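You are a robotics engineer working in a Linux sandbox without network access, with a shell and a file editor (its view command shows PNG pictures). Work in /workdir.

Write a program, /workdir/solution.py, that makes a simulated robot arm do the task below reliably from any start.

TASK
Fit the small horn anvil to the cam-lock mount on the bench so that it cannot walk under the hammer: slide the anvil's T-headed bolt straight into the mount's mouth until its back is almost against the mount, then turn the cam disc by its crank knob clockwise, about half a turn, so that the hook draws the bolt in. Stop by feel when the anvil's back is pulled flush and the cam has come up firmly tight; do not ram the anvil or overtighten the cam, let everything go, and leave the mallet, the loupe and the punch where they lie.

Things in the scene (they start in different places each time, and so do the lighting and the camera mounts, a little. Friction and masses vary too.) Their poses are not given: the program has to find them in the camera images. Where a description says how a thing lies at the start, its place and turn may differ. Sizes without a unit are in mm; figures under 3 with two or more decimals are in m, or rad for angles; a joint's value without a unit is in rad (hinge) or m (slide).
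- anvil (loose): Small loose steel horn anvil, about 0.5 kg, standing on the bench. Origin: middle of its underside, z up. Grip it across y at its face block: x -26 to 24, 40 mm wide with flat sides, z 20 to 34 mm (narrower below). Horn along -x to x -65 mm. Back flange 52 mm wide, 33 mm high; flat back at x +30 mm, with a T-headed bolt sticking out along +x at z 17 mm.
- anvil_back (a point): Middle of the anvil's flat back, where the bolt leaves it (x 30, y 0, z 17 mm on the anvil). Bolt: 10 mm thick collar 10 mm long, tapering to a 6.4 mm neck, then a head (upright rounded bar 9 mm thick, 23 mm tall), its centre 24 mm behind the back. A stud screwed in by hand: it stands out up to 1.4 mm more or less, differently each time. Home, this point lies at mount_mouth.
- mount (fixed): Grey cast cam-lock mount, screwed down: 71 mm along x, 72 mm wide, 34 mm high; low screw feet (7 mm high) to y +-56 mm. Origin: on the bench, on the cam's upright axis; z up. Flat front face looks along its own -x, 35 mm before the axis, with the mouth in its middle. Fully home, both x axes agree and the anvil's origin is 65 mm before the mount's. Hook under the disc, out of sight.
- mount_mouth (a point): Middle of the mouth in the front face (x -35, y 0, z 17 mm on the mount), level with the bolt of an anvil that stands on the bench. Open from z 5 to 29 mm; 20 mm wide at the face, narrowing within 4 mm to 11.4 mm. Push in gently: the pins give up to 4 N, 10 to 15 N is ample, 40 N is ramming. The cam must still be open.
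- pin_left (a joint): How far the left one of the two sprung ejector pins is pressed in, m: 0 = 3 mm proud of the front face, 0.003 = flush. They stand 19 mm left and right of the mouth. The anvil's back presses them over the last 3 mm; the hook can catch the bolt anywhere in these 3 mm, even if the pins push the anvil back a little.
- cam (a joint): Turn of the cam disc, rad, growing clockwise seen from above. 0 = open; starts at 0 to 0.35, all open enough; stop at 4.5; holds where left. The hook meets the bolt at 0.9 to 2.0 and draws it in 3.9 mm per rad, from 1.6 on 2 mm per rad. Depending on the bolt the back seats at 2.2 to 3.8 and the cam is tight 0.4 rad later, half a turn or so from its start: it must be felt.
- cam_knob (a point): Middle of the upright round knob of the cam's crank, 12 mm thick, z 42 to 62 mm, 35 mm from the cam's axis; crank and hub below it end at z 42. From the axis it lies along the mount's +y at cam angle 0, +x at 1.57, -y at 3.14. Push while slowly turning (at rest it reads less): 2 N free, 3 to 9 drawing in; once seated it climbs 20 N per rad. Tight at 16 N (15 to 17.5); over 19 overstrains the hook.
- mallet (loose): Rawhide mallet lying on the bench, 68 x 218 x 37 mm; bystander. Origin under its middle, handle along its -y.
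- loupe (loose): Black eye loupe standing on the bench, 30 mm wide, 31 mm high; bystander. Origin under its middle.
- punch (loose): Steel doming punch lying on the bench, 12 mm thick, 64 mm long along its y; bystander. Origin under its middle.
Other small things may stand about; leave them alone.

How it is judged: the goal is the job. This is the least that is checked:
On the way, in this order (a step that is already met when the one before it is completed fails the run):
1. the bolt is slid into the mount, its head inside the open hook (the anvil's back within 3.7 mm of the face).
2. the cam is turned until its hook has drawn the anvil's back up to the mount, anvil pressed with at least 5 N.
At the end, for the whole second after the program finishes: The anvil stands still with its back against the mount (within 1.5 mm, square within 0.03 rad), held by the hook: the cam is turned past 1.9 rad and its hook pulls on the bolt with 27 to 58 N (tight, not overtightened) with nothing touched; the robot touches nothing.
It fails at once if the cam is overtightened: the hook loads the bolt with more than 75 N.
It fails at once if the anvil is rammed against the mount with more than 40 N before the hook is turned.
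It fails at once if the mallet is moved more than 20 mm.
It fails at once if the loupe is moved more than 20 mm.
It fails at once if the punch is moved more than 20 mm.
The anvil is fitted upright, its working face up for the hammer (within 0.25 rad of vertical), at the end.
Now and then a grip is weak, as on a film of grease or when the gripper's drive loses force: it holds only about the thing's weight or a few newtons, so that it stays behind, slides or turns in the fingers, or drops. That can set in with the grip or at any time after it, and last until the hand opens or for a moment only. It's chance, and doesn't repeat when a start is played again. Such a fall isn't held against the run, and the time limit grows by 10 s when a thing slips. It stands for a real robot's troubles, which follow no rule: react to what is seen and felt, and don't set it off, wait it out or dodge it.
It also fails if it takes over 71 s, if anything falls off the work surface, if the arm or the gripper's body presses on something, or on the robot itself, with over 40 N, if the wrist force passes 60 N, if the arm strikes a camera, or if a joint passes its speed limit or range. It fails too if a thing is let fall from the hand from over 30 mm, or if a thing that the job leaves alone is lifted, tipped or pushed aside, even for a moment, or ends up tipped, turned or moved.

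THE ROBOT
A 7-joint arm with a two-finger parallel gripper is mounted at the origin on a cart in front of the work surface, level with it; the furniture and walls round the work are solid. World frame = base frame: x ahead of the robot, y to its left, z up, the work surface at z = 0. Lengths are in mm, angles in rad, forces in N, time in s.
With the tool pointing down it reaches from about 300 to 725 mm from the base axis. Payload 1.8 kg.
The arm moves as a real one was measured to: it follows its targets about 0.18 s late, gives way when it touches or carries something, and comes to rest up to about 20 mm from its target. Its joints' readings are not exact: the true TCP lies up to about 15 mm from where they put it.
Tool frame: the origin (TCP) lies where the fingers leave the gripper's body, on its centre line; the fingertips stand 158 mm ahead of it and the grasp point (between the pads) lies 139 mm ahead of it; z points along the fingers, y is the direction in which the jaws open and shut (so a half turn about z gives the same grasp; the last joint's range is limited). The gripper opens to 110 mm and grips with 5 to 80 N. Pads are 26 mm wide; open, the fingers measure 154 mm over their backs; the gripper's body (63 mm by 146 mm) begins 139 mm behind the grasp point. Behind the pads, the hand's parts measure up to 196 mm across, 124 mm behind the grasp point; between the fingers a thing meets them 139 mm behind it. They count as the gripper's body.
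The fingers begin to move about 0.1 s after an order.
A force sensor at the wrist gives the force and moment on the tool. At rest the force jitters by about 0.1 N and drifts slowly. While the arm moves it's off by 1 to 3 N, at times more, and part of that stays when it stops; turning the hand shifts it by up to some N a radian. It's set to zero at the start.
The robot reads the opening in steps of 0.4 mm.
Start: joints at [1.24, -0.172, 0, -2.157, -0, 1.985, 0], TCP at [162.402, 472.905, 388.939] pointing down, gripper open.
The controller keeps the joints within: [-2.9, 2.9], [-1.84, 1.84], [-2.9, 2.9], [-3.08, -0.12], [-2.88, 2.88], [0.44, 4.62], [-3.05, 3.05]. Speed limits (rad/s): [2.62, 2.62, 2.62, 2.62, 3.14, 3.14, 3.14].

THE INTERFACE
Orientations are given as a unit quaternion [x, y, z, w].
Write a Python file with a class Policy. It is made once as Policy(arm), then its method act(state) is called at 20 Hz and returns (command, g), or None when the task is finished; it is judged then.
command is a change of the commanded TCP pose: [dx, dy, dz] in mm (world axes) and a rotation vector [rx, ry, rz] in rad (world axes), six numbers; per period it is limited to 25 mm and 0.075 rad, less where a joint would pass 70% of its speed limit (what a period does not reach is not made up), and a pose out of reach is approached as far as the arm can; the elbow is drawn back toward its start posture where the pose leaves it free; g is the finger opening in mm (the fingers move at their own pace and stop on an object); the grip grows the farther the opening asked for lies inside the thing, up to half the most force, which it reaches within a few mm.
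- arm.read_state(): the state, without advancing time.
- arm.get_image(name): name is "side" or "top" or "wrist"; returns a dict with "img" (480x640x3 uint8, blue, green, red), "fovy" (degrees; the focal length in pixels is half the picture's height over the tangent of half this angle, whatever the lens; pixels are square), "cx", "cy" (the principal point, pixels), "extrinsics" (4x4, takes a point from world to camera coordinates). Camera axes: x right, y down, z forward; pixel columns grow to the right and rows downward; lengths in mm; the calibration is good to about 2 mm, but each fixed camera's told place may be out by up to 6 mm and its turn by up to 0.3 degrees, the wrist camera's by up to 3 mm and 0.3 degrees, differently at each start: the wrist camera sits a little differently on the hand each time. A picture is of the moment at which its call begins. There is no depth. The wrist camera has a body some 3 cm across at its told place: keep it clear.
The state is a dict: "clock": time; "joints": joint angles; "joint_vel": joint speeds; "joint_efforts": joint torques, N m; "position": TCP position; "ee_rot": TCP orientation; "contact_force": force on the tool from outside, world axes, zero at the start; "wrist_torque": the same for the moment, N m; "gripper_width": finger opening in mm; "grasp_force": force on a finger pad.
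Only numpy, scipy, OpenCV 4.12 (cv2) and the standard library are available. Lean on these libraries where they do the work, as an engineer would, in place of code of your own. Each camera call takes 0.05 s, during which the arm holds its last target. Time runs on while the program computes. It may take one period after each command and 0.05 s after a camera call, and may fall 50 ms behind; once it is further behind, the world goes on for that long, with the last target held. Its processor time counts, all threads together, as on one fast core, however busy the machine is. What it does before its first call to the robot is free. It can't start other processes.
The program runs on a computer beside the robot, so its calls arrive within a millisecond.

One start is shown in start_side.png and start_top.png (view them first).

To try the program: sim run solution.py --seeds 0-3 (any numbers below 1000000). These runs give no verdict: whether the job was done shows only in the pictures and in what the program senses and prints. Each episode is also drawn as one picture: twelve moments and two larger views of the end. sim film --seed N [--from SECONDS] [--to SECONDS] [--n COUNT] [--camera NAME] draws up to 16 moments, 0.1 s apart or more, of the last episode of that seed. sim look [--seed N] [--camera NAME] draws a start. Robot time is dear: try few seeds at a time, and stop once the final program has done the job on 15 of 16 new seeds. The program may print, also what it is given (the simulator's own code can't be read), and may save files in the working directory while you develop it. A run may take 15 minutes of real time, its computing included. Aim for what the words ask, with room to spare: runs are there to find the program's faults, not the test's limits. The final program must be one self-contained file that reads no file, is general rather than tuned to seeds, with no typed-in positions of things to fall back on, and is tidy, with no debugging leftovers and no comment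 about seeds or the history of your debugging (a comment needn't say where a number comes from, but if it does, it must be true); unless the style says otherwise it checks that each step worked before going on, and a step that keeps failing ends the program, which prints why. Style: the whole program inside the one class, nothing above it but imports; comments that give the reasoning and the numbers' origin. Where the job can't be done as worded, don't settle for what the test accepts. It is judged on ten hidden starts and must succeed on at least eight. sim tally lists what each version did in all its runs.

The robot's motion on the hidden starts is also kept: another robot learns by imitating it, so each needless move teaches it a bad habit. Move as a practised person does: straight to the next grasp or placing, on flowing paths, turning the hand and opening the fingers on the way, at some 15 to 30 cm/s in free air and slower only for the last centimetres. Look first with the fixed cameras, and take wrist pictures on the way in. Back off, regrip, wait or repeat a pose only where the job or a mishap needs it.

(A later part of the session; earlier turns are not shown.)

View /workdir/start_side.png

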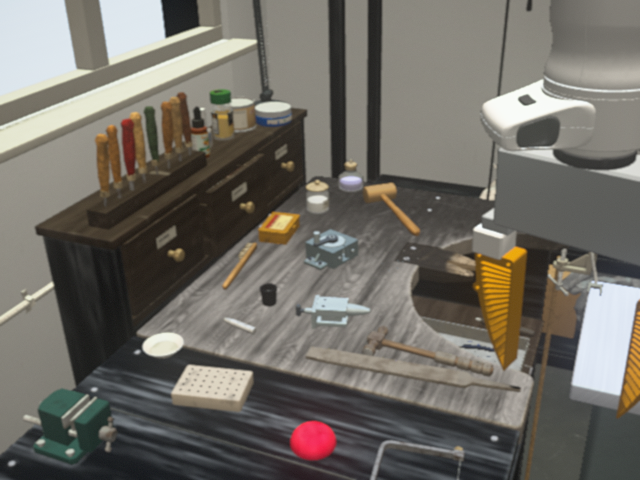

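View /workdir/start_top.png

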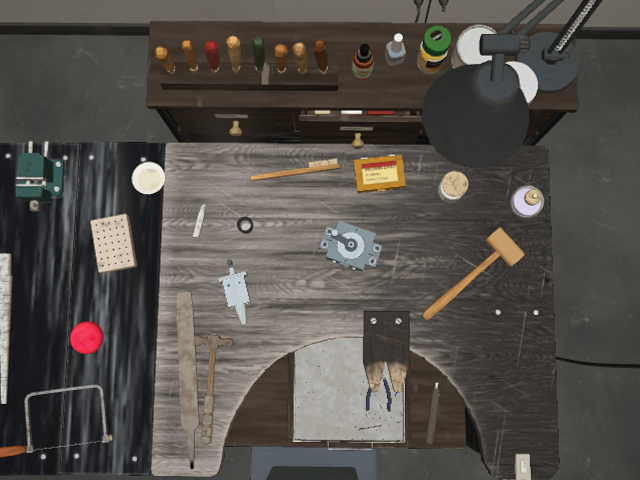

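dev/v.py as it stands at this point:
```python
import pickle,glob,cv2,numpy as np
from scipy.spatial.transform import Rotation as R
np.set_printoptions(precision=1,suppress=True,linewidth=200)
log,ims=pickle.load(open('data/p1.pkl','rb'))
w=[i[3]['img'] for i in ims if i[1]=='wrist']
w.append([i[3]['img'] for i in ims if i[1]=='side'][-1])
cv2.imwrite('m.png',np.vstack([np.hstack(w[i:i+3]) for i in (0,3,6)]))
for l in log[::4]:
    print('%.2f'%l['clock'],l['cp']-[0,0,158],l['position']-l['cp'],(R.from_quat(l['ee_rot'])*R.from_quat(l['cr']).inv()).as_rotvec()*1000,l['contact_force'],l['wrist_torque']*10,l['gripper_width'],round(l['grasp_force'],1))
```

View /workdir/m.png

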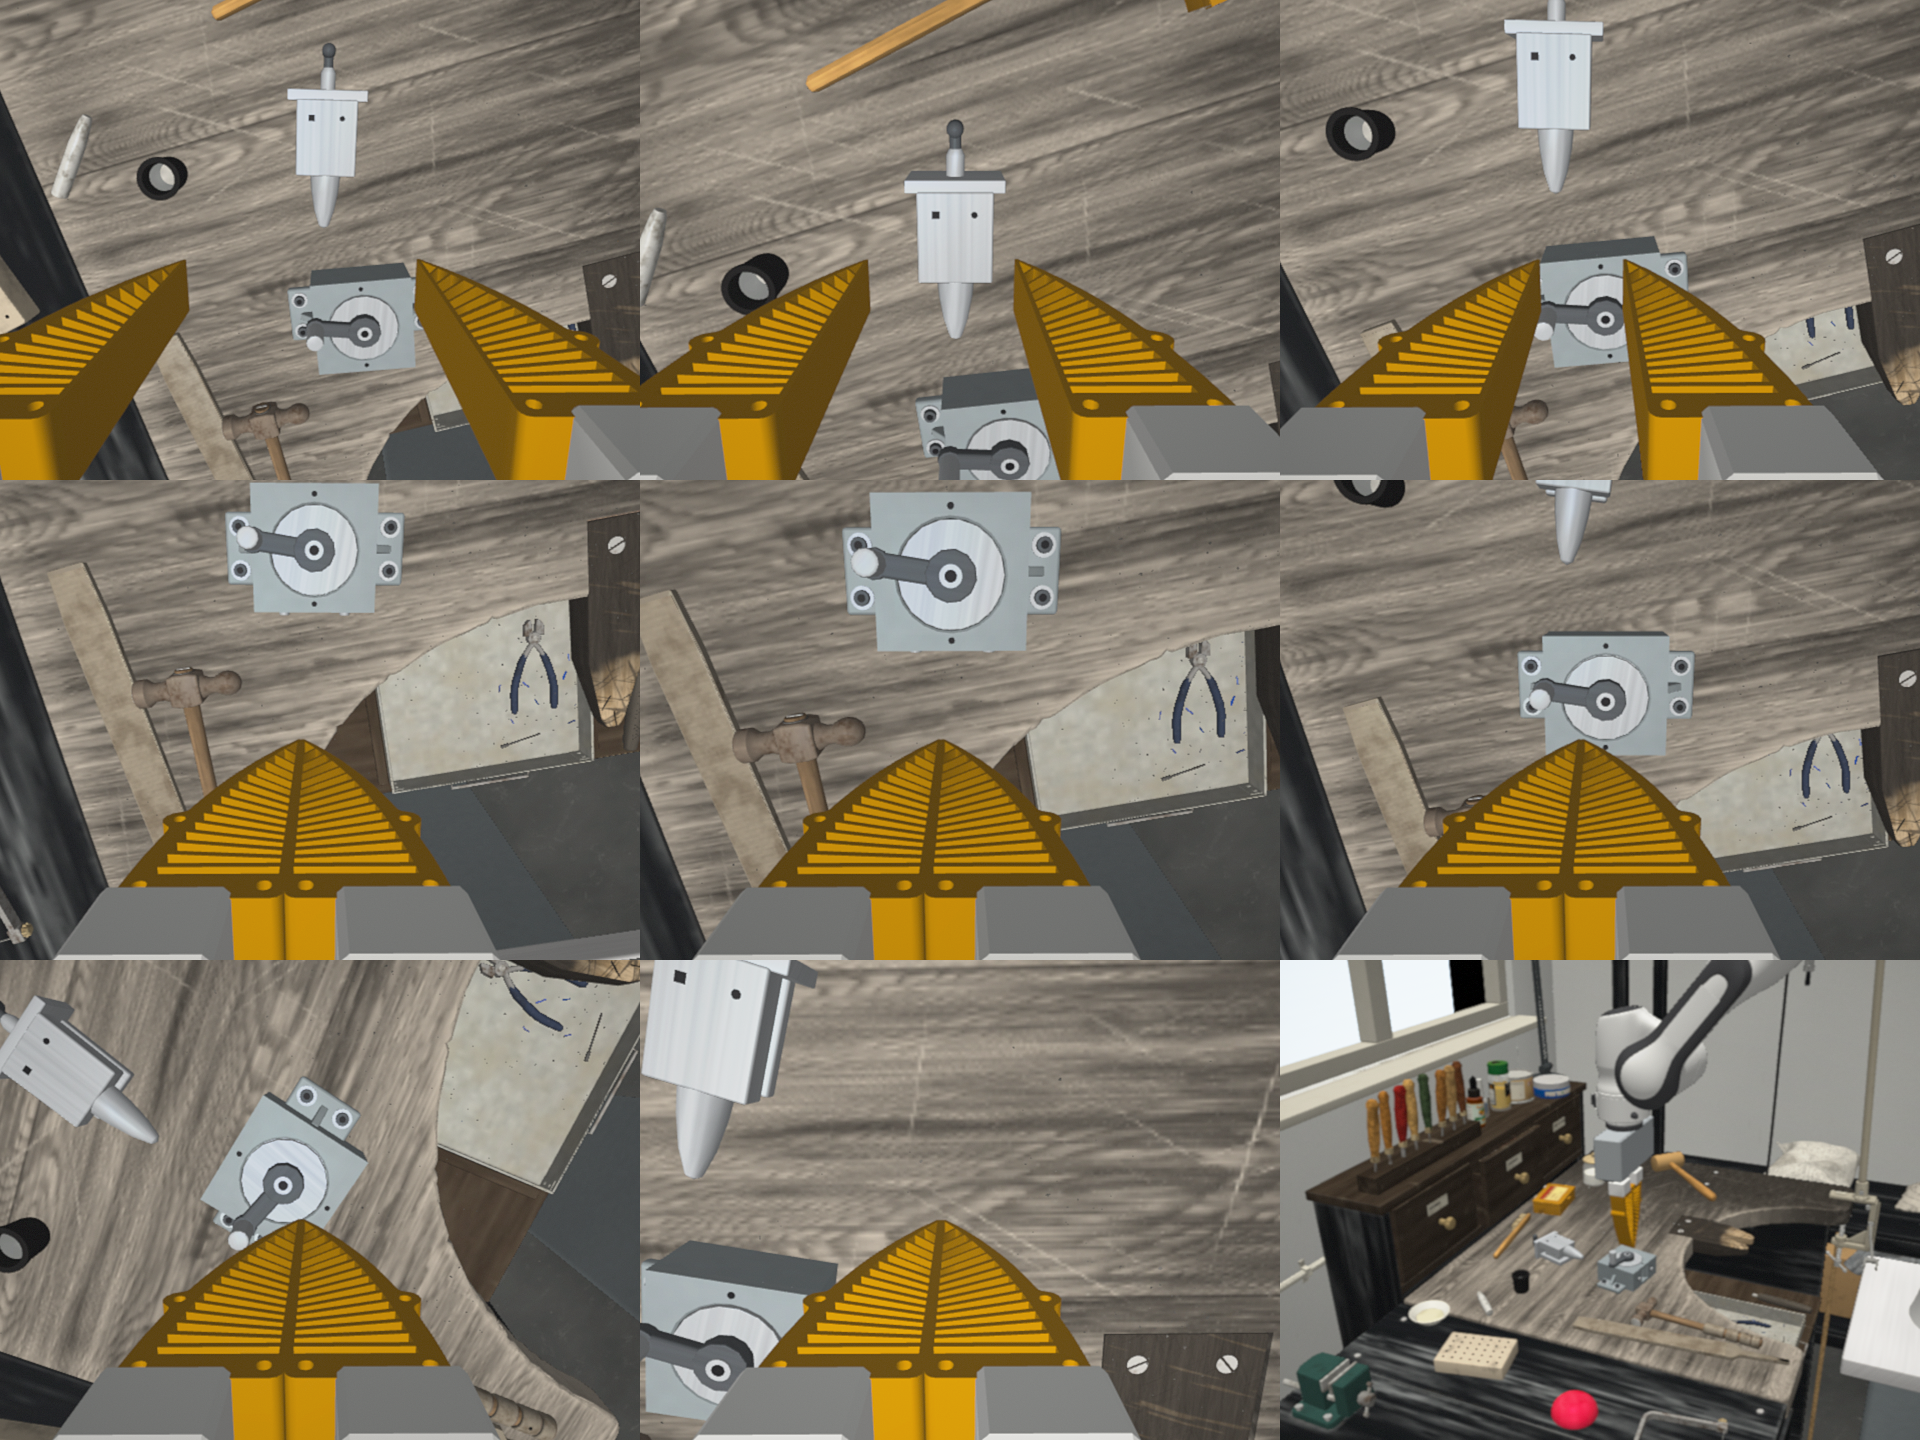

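```bash
cd /workdir; cat > dev/kin.py <<'E'
import numpy as np
from scipy.spatial.transform import Rotation as R
DH=[(0,333,0),(0,0,-np.pi/2),(0,316,np.pi/2),(82.5,0,np.pi/2),(-82.5,384,-np.pi/2),(0,0,np.pi/2),(88,0,np.pi/2)]
def frames(q):
    T=np.eye(4);out=[]
    for (a,d,al),t in zip(DH,q):
        ca,sa,c,s=np.cos(al),np.sin(al),np.cos(t),np.sin(t)
        T=T@np.array([[c,-s,0,a],[s*ca,c*ca,-sa,-sa*d],[s*sa,c*sa,ca,ca*d],[0,0,0,1]]);out.append(T)
    return out
TOOL=np.eye(4)
def fk(q): return frames(q)[-1]@TOOL
def jac(q,p=None):
    F=frames(q)
    if p is None: p=(F[-1]@TOOL)[:3,3]
    return np.array([np.r_[np.cross(T[:3,2],p-T[:3,3]),T[:3,2]] for T in F]).T
def pose(l):
    T=np.eye(4);T[:3,:3]=R.from_quat(l['ee_rot']).as_matrix();T[:3,3]=l['position'];return T
E
cat > dev/v.py <<'E'
import pickle,sys;sys.path.insert(0,'dev')
from kin import *
np.set_printoptions(precision=3,suppress=True,linewidth=200)
log,ims=pickle.load(open('data/p1.pkl','rb'))
for l in log[0:400:100]: print(np.linalg.inv(fk(l['joints']))@pose(l), l['joints'])
for t,n,st,im in ims:
    if n=='wrist': print(t,(np.linalg.inv(pose(st))@np.linalg.inv(im['extrinsics']))[:3].ravel())
E
python3 dev/v.py
```

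```text
[[  1.   -0.   -0.   -0. ]
 [  0.    1.   -0.   -0. ]
 [ -0.    0.    1.  190.5]
 [  0.    0.    0.    1. ]] [ 1.24  -0.162  0.    -2.156  0.     1.985  0.   ]
[[  1.   -0.   -0.   -0. ]
 [  0.    1.   -0.   -0. ]
 [  0.    0.    1.  190.5]
 [  0.    0.    0.    1. ]] [ 0.252  0.38  -0.164 -1.843  0.066  2.203  0.372]
[[  1.    0.   -0.   -0. ]
 [ -0.    1.   -0.   -0. ]
 [  0.    0.    1.  190.5]
 [  0.    0.    0.    1. ]] [ 0.189 -0.223  0.018 -2.524  0.014  2.274  0.378]
[[  1.    0.   -0.   -0. ]
 [ -0.    1.   -0.   -0. ]
 [  0.    0.    1.  190.5]
 [  0.    0.    0.    1. ]] [ 0.175 -0.003 -0.018 -2.348  0.01   2.357  0.336]
a150 [ -0.     -0.971  -0.239  79.931   1.     -0.      0.      9.272  -0.001  -0.239   0.971 -64.969]
a70 [ -0.     -0.971  -0.239  79.934   1.     -0.      0.      9.274  -0.001  -0.239   0.971 -64.969]
a100 [ -0.     -0.971  -0.239  79.934   1.     -0.      0.      9.278  -0.001  -0.239   0.971 -64.964]
m120 [ -0.     -0.971  -0.239  79.933   1.     -0.      0.      9.275  -0.001  -0.239   0.971 -64.967]
m60 [ -0.     -0.971  -0.239  79.932   1.     -0.      0.      9.276  -0.001  -0.239   0.971 -64.966]
m100 [ -0.     -0.971  -0.239  79.931   1.     -0.      0.      9.274  -0.001  -0.239   0.971 -64.968]
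m100r [ -0.     -0.971  -0.239  79.935   1.     -0.      0.      9.274  -0.001  -0.239   0.971 -64.966]
touch [ -0.     -0.971  -0.239  79.934   1.     -0.      0.      9.273  -0.001  -0.239   0.971 -64.97 ]
```

```bash
cd /workdir; sed -i 's/^TOOL=np.eye(4)/TOOL=np.eye(4);TOOL[2,3]=190.5/' dev/kin.py; cat > dev/plot.py <<'E'
import numpy as np,cv2
COL=[(200,0,0),(0,140,0),(0,0,220),(160,0,160),(0,150,200),(120,120,0),(0,0,0)]
def plot(panels,fn='m.png',W=1800,H=170):
    out=[]
    for title,x,ys in panels:
        im=np.full((H,W,3),255,np.uint8); x=np.asarray(x,float); ys=np.asarray(ys,float).reshape(len(x),-1)
        lo,hi=np.nanmin(ys),np.nanmax(ys); hi+=1e-9
        X=lambda v:(60+(v-x.min())/(np.ptp(x)+1e-9)*(W-70)); Y=lambda v:H-14-(v-lo)/(hi-lo)*(H-22)
        def ticks(a,b,n):
            s=10**np.floor(np.log10((b-a)/n)); s*=[m for m in(1,2,5,10) if (b-a)/(s*m)<=n][0]
            return np.arange(np.ceil(a/s)*s,b,s)
        for v in ticks(lo,hi,7): cv2.line(im,(60,int(Y(v))),(W,int(Y(v))),(220,)*3); cv2.putText(im,'%.4g'%round(v,6),(2,int(Y(v))+4),0,.4,(0,0,0))
        for v in ticks(x.min(),x.max()+1e-9,W//50): cv2.line(im,(int(X(v)),0),(int(X(v)),H-12),(220,)*3); cv2.putText(im,'%.4g'%v,(int(X(v))-6,H-2),0,.35,(0,0,0))
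        for k in range(ys.shape[1]):
            ok=np.isfinite(ys[:,k])
            cv2.polylines(im,[(np.c_[X(x[ok]),Y(ys[ok,k])]*16).astype(np.int32)],False,COL[k%7],1,cv2.LINE_AA,4)
        cv2.putText(im,title,(70,14),0,.5,(0,0,0)); out.append(im)
    cv2.imwrite(fn,np.vstack(out))
E
cat > dev/v.py <<'E'
import pickle,sys;sys.path.insert(0,'dev')
from kin import *; from plot import plot
np.set_printoptions(precision=3,suppress=True,linewidth=200)
log,ims=pickle.load(open('data/p1.pkl','rb'))
q0=np.array([1.24,-.172,0,-2.157,0,1.985,0]); Q=np.array([l['joints'] for l in log]); t=np.array([l['clock'] for l in log])
def ikall(k):
    q=q0.copy();out=[]
    for l in log:
        for it in range(3):
            T=fk(q);J=jac(q);J[:3]/=1000
            e=np.r_[(l['cp']-T[:3,3])/1000,(R.from_quat(l['cr'])*R.from_matrix(T[:3,:3]).inv()).as_rotvec()]
            P=np.linalg.pinv(J); q=q+P@e
            if it==0: q=q+(np.eye(7)-P@J)@(q0-q)*k
        out.append(q)
    return np.array(out)
for k in (0,.003,.01,.02,.05,.1,.2,.5):
    C=ikall(k); print(k,np.std((C[:-4]-Q[4:]),0))
E
python3 dev/v.py
```

```text
0 [0.132 0.037 0.129 0.027 0.13  0.024 0.099]
0.003 [0.13  0.037 0.127 0.027 0.129 0.024 0.098]
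0.01 [0.13  0.037 0.127 0.027 0.13  0.024 0.099]
0.02 [0.131 0.037 0.128 0.027 0.13  0.024 0.099]
0.05 [0.133 0.037 0.13  0.027 0.129 0.024 0.099]
0.1 [0.134 0.037 0.131 0.027 0.129 0.025 0.098]
0.2 [0.135 0.036 0.132 0.027 0.128 0.025 0.098]
0.5 [0.135 0.036 0.132 0.027 0.128 0.025 0.098]
```

```bash
cd /workdir; cat >> dev/v.py <<'E'
C=ikall(.02)
plot([('q%d'%(j+1),t,np.c_[C[:,j],Q[:,j]]) for j in range(7)])
E
python3 dev/v.py >/dev/null
```

View /workdir/m.png

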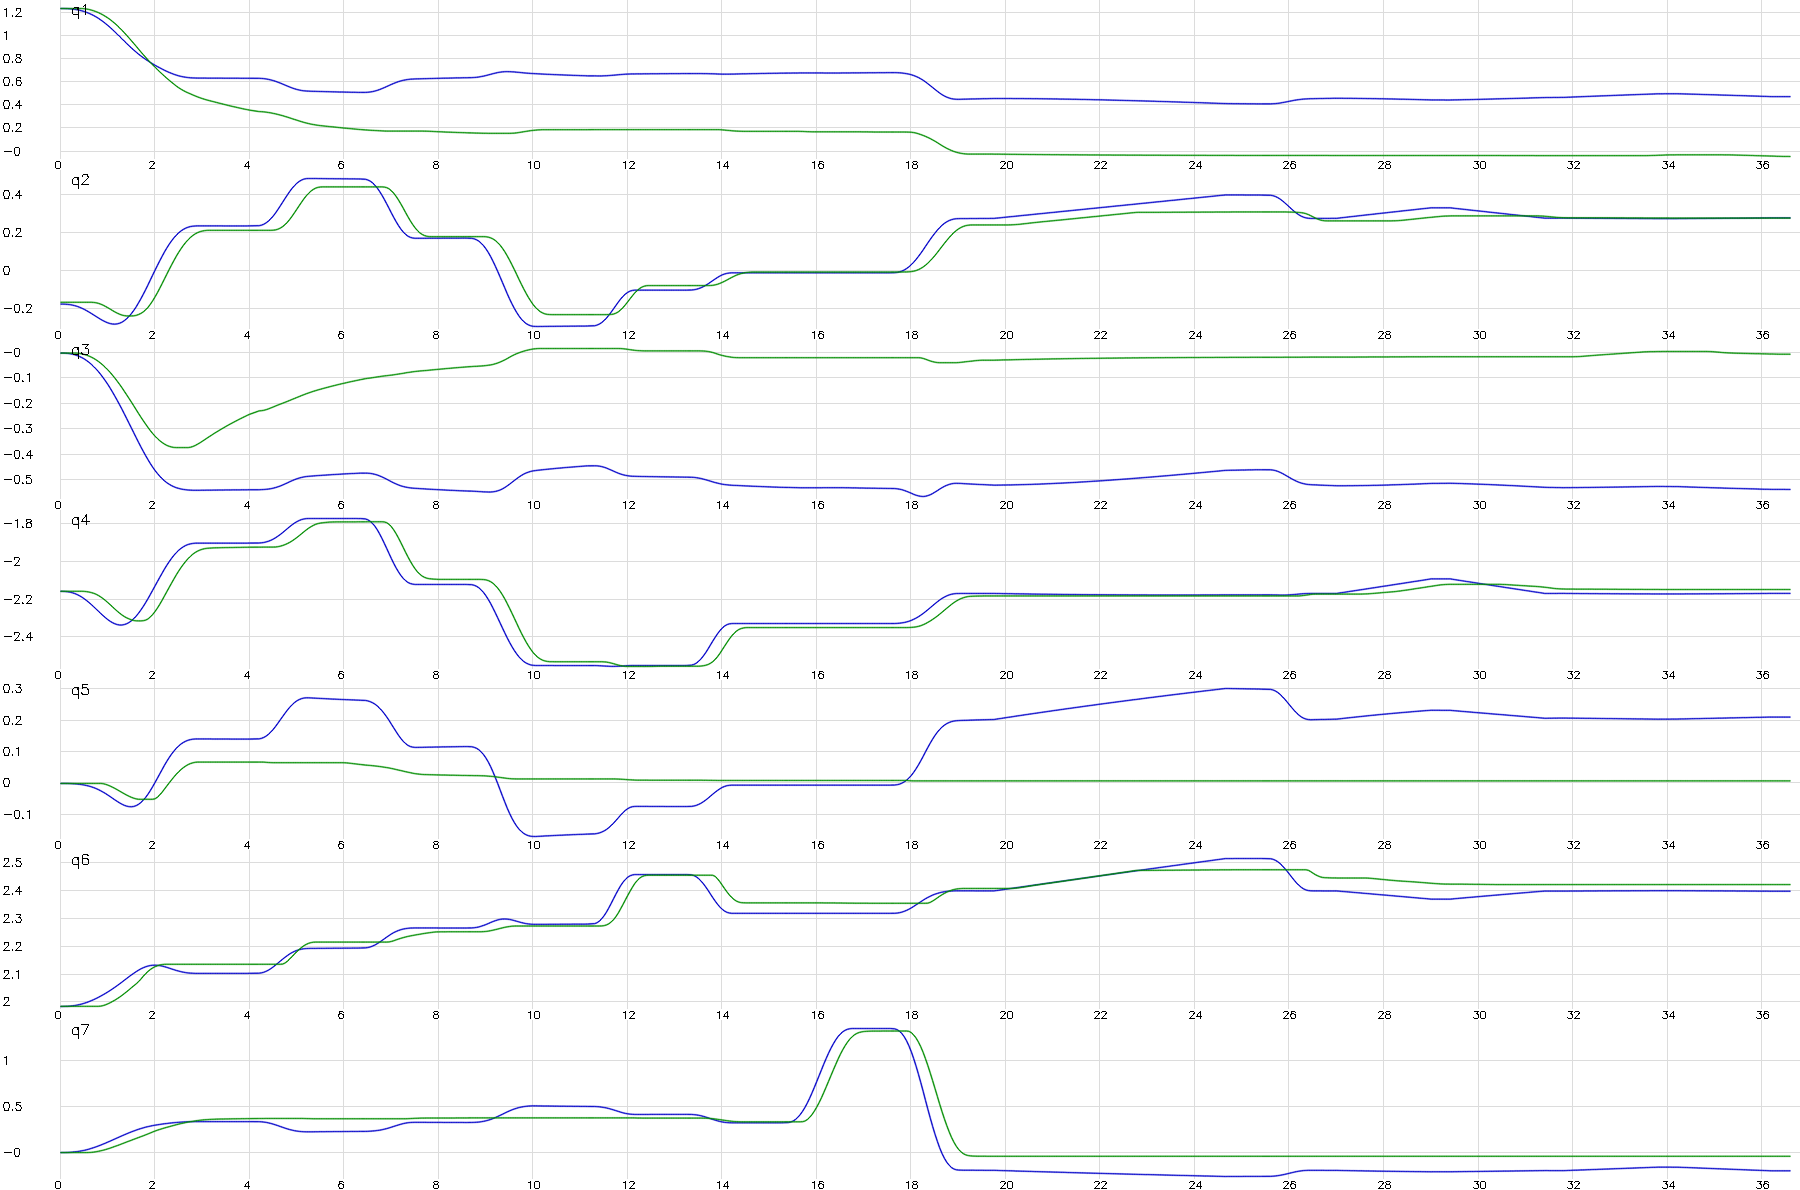

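```bash
cd /workdir; cat > dev/v.py <<'E'
import pickle,sys;sys.path.insert(0,'dev')
from kin import *; from plot import plot
np.set_printoptions(precision=4,suppress=True,linewidth=200)
log,ims=pickle.load(open('data/p1.pkl','rb'))
q0=np.array([1.24,-.172,0,-2.157,0,1.985,0]); Q=np.array([l['joints'] for l in log]); t=np.array([l['clock'] for l in log])
def ikall(k):
    q=q0.copy();out=[]
    for l in log:
        for it in range(3):
            T=fk(q);J=jac(q);J[:3]/=1000
            e=np.r_[(l['cp']-T[:3,3])/1000,(R.from_quat(l['cr'])*R.from_matrix(T[:3,:3]).inv()).as_rotvec()]
            P=np.linalg.pinv(J); q=q+P@e
            if it==0: q=q+(np.eye(7)-P@J)[:,2]*(-q[2])*k
        out.append(q)
    return np.array(out)
for k in (.02,.03,.04,.05,.06,.1):
    C=ikall(k); print(k,np.std((C[:-4]-Q[4:]),0))
C=ikall(.05)
V=np.array([l['joint_vel'] for l in log])
pickle.dump((t,C,Q),open('data/cq.pkl','wb'))
plot([('q%d'%(j+1),t,np.clip(np.c_[(C[:,j]-Q[:,j]),V[:,j]*.2],-.06,.06)) for j in range(7)])
E
python3 dev/v.py
```

View /workdir/m.png

```text
0.02 [0.0396 0.0275 0.0403 0.0267 0.0193 0.0261 0.0234]
0.03 [0.0166 0.0271 0.0159 0.0267 0.0092 0.0261 0.021 ]
0.04 [0.0094 0.027  0.0096 0.0266 0.0059 0.0261 0.021 ]
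0.05 [0.0177 0.0269 0.0195 0.0266 0.0075 0.0261 0.0215]
0.06 [0.0261 0.0268 0.0286 0.0266 0.0098 0.0261 0.0222]
0.1 [0.0469 0.0267 0.0504 0.0266 0.015  0.0261 0.024 ]
```

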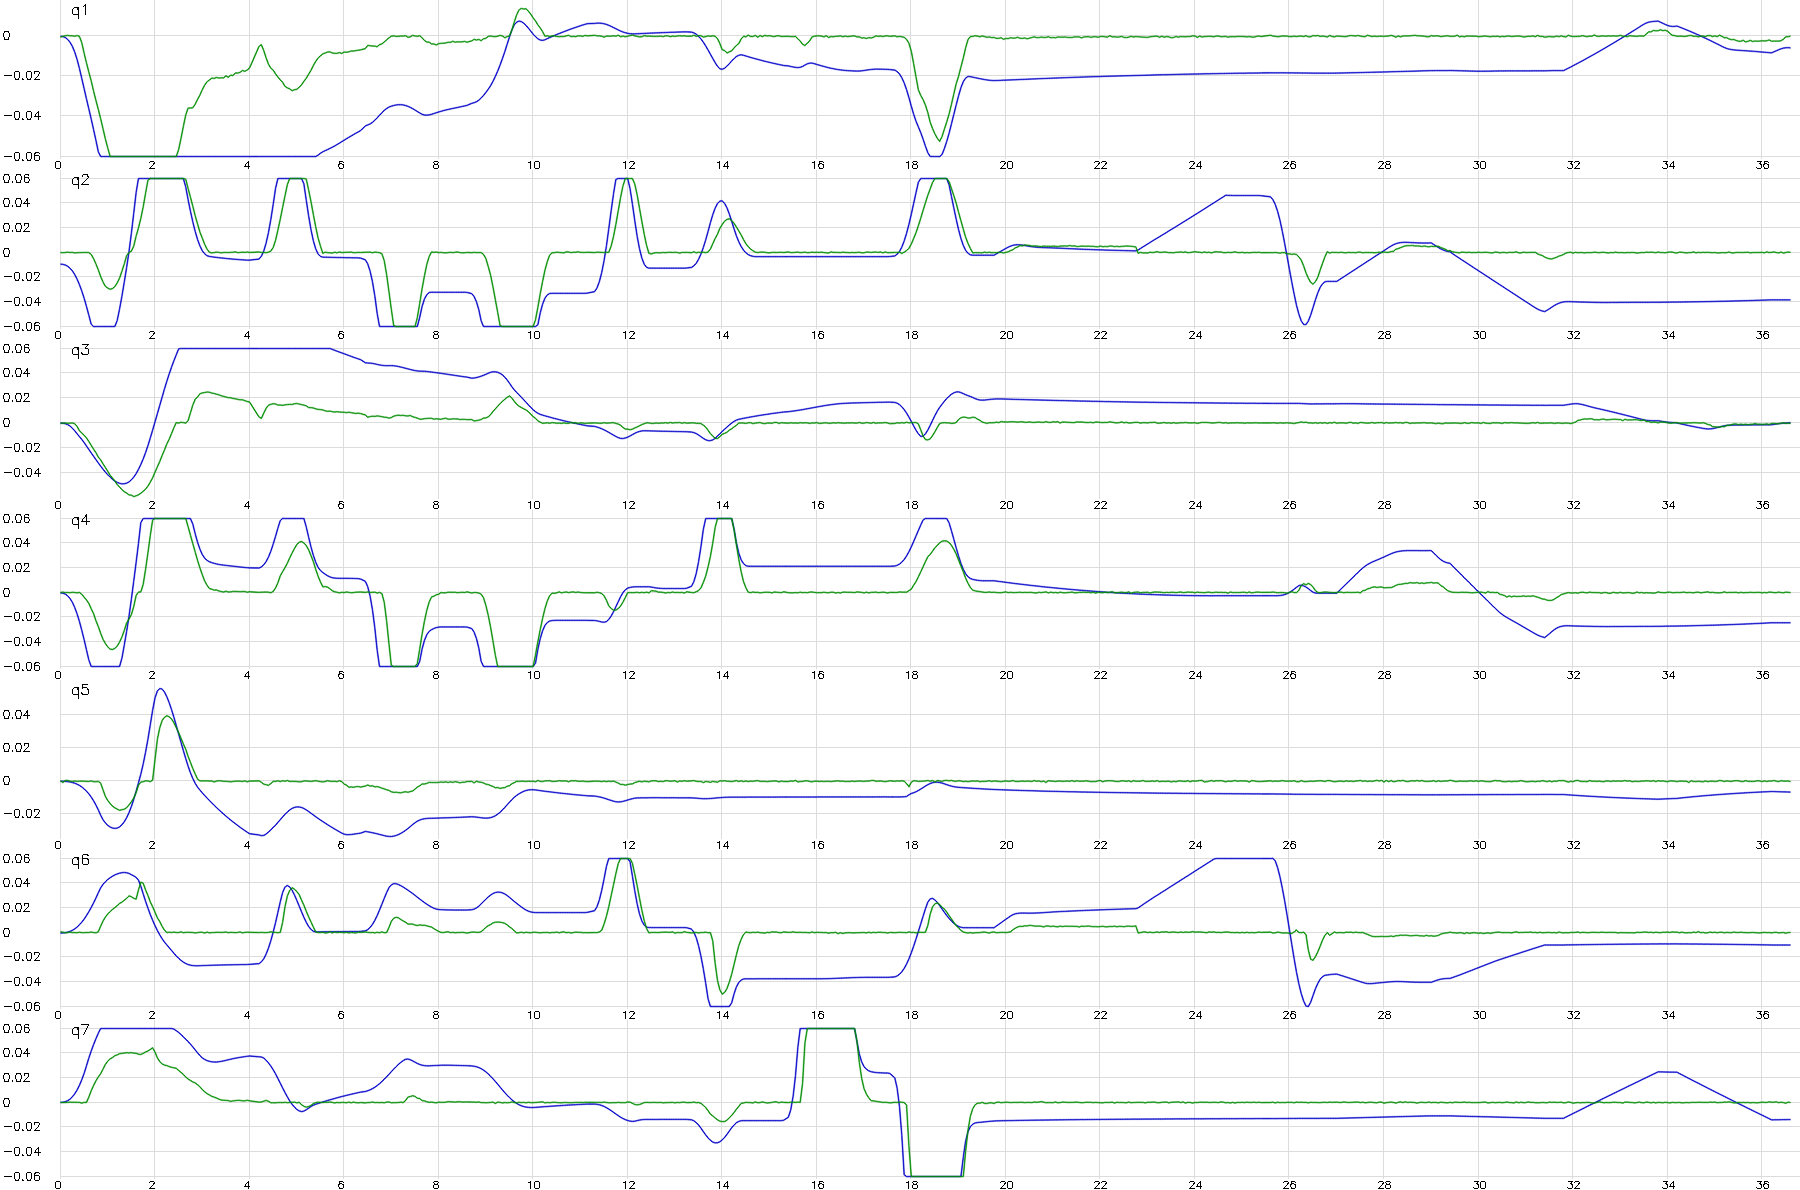

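```bash
cd /workdir; cat > dev/fit1.py <<'E'
import pickle,sys;sys.path.insert(0,'dev')
from kin import *; from plot import plot
np.set_printoptions(precision=3,suppress=True,linewidth=200)
log,ims=pickle.load(open('data/p1.pkl','rb'))
q0=np.array([1.24,-.172,0,-2.157,0,1.985,0]); Q=np.array([l['joints'] for l in log]); t=np.array([l['clock'] for l in log])
V=np.array([l['joint_vel'] for l in log]);TAU=np.array([l['joint_efforts'] for l in log])
def ikall(k):
    q=q0.copy();out=[]
    for l in log:
        for it in range(3):
            T=fk(q);J=jac(q);J[:3]/=1000
            e=np.r_[(l['cp']-T[:3,3])/1000,(R.from_quat(l['cr'])*R.from_matrix(T[:3,:3]).inv()).as_rotvec()]
            P=np.linalg.pinv(J); q=q+P@e
            if it==0: q=q+(np.eye(7)-P@J)[:,2]*(-q[2])*k
        out.append(q)
    return np.array(out)
def greg(q):
    F=frames(q);cols=[]
    for i in range(1,7):
        for m in range(4):
            c=np.zeros(7)
            for j in range(i+1):
                r=(F[i][:3,3]-F[j][:3,3])/1000 if m==3 else F[i][:3,m]
                c[j]=np.cross(F[j][:3,2],r)[2]*9.81
            cols.append(c)
    return np.array(cols).T
G=[greg(q) for q in Q]
def Js(off):
    o=[]
    for q in Q:
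        T=frames(q)[-1];J=jac(q,T[:3,3]+T[:3,2]*off);J[:3]/=1000;o.append(J)
    return o
for k in (.034,.037,.04):
 C=ikall(k)
 for off in (107,190.5):
  JJ=Js(off)
  for dl in (1,1.5,2,2.5,3):
    Cd=np.array([np.interp(t-dl*.05,t,C[:,j]) for j in range(7)]).T
    A=[];
    for i in range(len(t)):
        J=JJ[i];e=Cd[i]-Q[i];v=V[i]
        A.append(np.c_[J[:3].T@J[:3]@e,J[3:].T@J[3:]@e,np.diag(e),-J[:3].T@J[:3]@v,-J[3:].T@J[3:]@v,-np.diag(v),G[i]])
    A=np.vstack(A);b=TAU.ravel();x=np.linalg.lstsq(A,b,rcond=1e-6)[0]
    print(k,off,dl,'%.3f'%np.std(A@x-b),x[:18])
E
python3 dev/fit1.py
```

```text
0.034 107 1 0.261 [350.111   8.709  28.105  29.11   18.828  19.932  25.568  26.592  11.483  57.752   1.802   1.545   6.424   0.656   4.619   1.149   3.642   1.667]
0.034 107 1.5 0.213 [374.826  10.877  29.195  29.142  20.771  22.173  25.868  26.097  11.966  53.627   1.95    0.893   6.182  -0.298   4.872   0.7     3.094   1.488]
0.034 107 2 0.179 [395.093  12.639  30.065  29.198  22.173  24.194  26.     25.491  12.097  47.959   1.932   0.103   5.926  -1.591   4.948   0.186   2.517   1.236]
0.034 107 2.5 0.173 [406.15   13.321  30.326  29.65   23.038  25.387  26.294  25.031  11.91   40.059   1.687  -0.752   5.599  -2.783   4.665  -0.403   1.898   0.926]
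0.034 107 3 0.194 [411.643  13.313  30.281  30.146  23.547  26.044  26.65   24.58   11.557  31.265   1.34   -1.668   5.22   -4.102   4.193  -1.046   1.273   0.61 ]
0.034 190.5 1 0.277 [318.317   7.507  29.819  38.994  14.459  15.407  25.275  28.541  12.521  52.933   1.6     1.667   7.898  -0.398   3.825   1.773   4.323   1.838]
0.034 190.5 1.5 0.234 [340.22    9.522  30.976  39.777  15.984  17.484  25.71   28.189  13.136  49.176   1.757   0.981   7.539  -1.244   4.176   1.247   3.72    1.652]
0.034 190.5 2 0.203 [358.457  11.2    31.917  40.4    17.082  19.413  25.95   27.685  13.346  44.098   1.764   0.159   7.109  -2.378   4.37    0.621   3.066   1.38 ]
0.034 190.5 2.5 0.198 [368.63   11.916  32.259  41.113  17.785  20.6    26.302  27.28   13.15   37.042   1.562  -0.74    6.539  -3.424   4.219  -0.055   2.358   1.034]
0.034 190.5 3 0.215 [374.044  11.996  32.285  41.665  18.239  21.307  26.684  26.843  12.744  29.196   1.262  -1.705   5.887  -4.584   3.882  -0.8     1.632   0.68 ]
0.037 107 1 0.222 [344.943  10.431  39.375  29.68   36.003  20.458  35.023  26.288   9.986  51.239   2.087   6.323   7.163   6.285   5.021   3.966   3.441   1.422]
0.037 107 1.5 0.162 [369.715  12.747  40.152  29.723  38.944  22.739  36.623  25.793  10.327  46.972   2.213   5.451   6.954   5.194   5.288   3.696   2.894   1.26 ]
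0.037 107 2 0.113 [389.683  14.511  40.479  29.86   41.089  24.794  37.89   25.198  10.427  41.221   2.145   4.382   6.733   3.631   5.368   3.258   2.319   1.047]
0.037 107 2.5 0.106 [400.152  15.084  40.26   30.44   42.233  26.012  38.97   24.753  10.304  33.348   1.838   3.222   6.428   2.031   5.078   2.591   1.704   0.789]
0.037 107 3 0.140 [404.859  14.882  39.653  31.099  42.724  26.688  39.821  24.321  10.089  24.674   1.427   1.982   6.059   0.236   4.591   1.772   1.085   0.528]
0.037 190.5 1 0.243 [312.59    9.205  39.796  39.547  33.748  15.964  36.951  28.405  11.022  46.969   1.873   6.045   8.5     5.101   4.318   5.127   4.173   1.6  ]
0.037 190.5 1.5 0.191 [334.354  11.327  40.555  40.382  36.37   18.076  38.727  28.066  11.522  43.124   2.001   5.134   8.173   4.033   4.682   4.736   3.571   1.436]
0.037 190.5 2 0.153 [352.129  12.965  40.89   41.115  38.298  20.043  40.019  27.578  11.733  38.016   1.953   4.038   7.777   2.547   4.879   4.112   2.919   1.207]
0.037 190.5 2.5 0.147 [361.682  13.546  40.713  41.962  39.341  21.263  41.038  27.186  11.618  31.032   1.689   2.855   7.228   1.025   4.72    3.276   2.212   0.914]
0.037 190.5 3 0.172 [366.35   13.417  40.161  42.67   39.818  22.003  41.701  26.76   11.361  23.345   1.326   1.596   6.587  -0.673   4.366   2.265   1.489   0.614]
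0.04 107 1 0.203 [347.007  11.024  38.506  29.391  38.809  20.75   35.951  26.033   9.294  46.266   2.16    8.776   7.657   9.755   5.365   4.558   3.287   1.328]
0.04 107 1.5 0.137 [371.798  13.308  38.7    29.419  41.257  23.08   37.943  25.522   9.616  41.881   2.265   7.842   7.466   8.594   5.641   4.431   2.737   1.18 ]
0.04 107 2 0.078 [391.603  14.975  38.409  29.565  42.974  25.181  39.511  24.914   9.754  36.069   2.168   6.697   7.26    6.946   5.725   4.093   2.163   0.992]
0.04 107 2.5 0.073 [401.877  15.441  37.792  30.162  43.647  26.431  40.65   24.459   9.699  28.224   1.836   5.483   6.959   5.236   5.426   3.452   1.553   0.758]
0.04 107 3 0.120 [406.322  15.119  36.849  30.847  43.687  27.131  41.356  24.02    9.578  19.643   1.406   4.19    6.587   3.324   4.924   2.613   0.94    0.52 ]
0.04 190.5 1 0.228 [314.616   9.823  37.786  39.282  37.457  16.135  40.214  28.356  10.28   42.808   1.944   8.014   8.851   8.176   4.705   6.371   4.089   1.502]
0.04 190.5 1.5 0.173 [336.436  11.907  37.921  40.1    39.739  18.29   42.364  28.003  10.759  38.873   2.048   7.054   8.54    7.02    5.08    6.067   3.483   1.354]
0.04 190.5 2 0.132 [354.111  13.438  37.61   40.835  41.369  20.301  43.811  27.501  11.009  33.722   1.97    5.902   8.158   5.43    5.282   5.457   2.827   1.15 ]
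0.04 190.5 2.5 0.128 [363.544  13.905  37.018  41.689  42.035  21.558  44.711  27.093  10.966  26.763   1.68    4.696   7.615   3.78    5.117   4.557   2.118   0.884]
0.04 190.5 3 0.158 [368.034  13.649  36.12   42.409  42.126  22.329  44.957  26.65   10.809  19.153   1.297   3.418   6.974   1.95    4.749   3.425   1.395   0.609]
```

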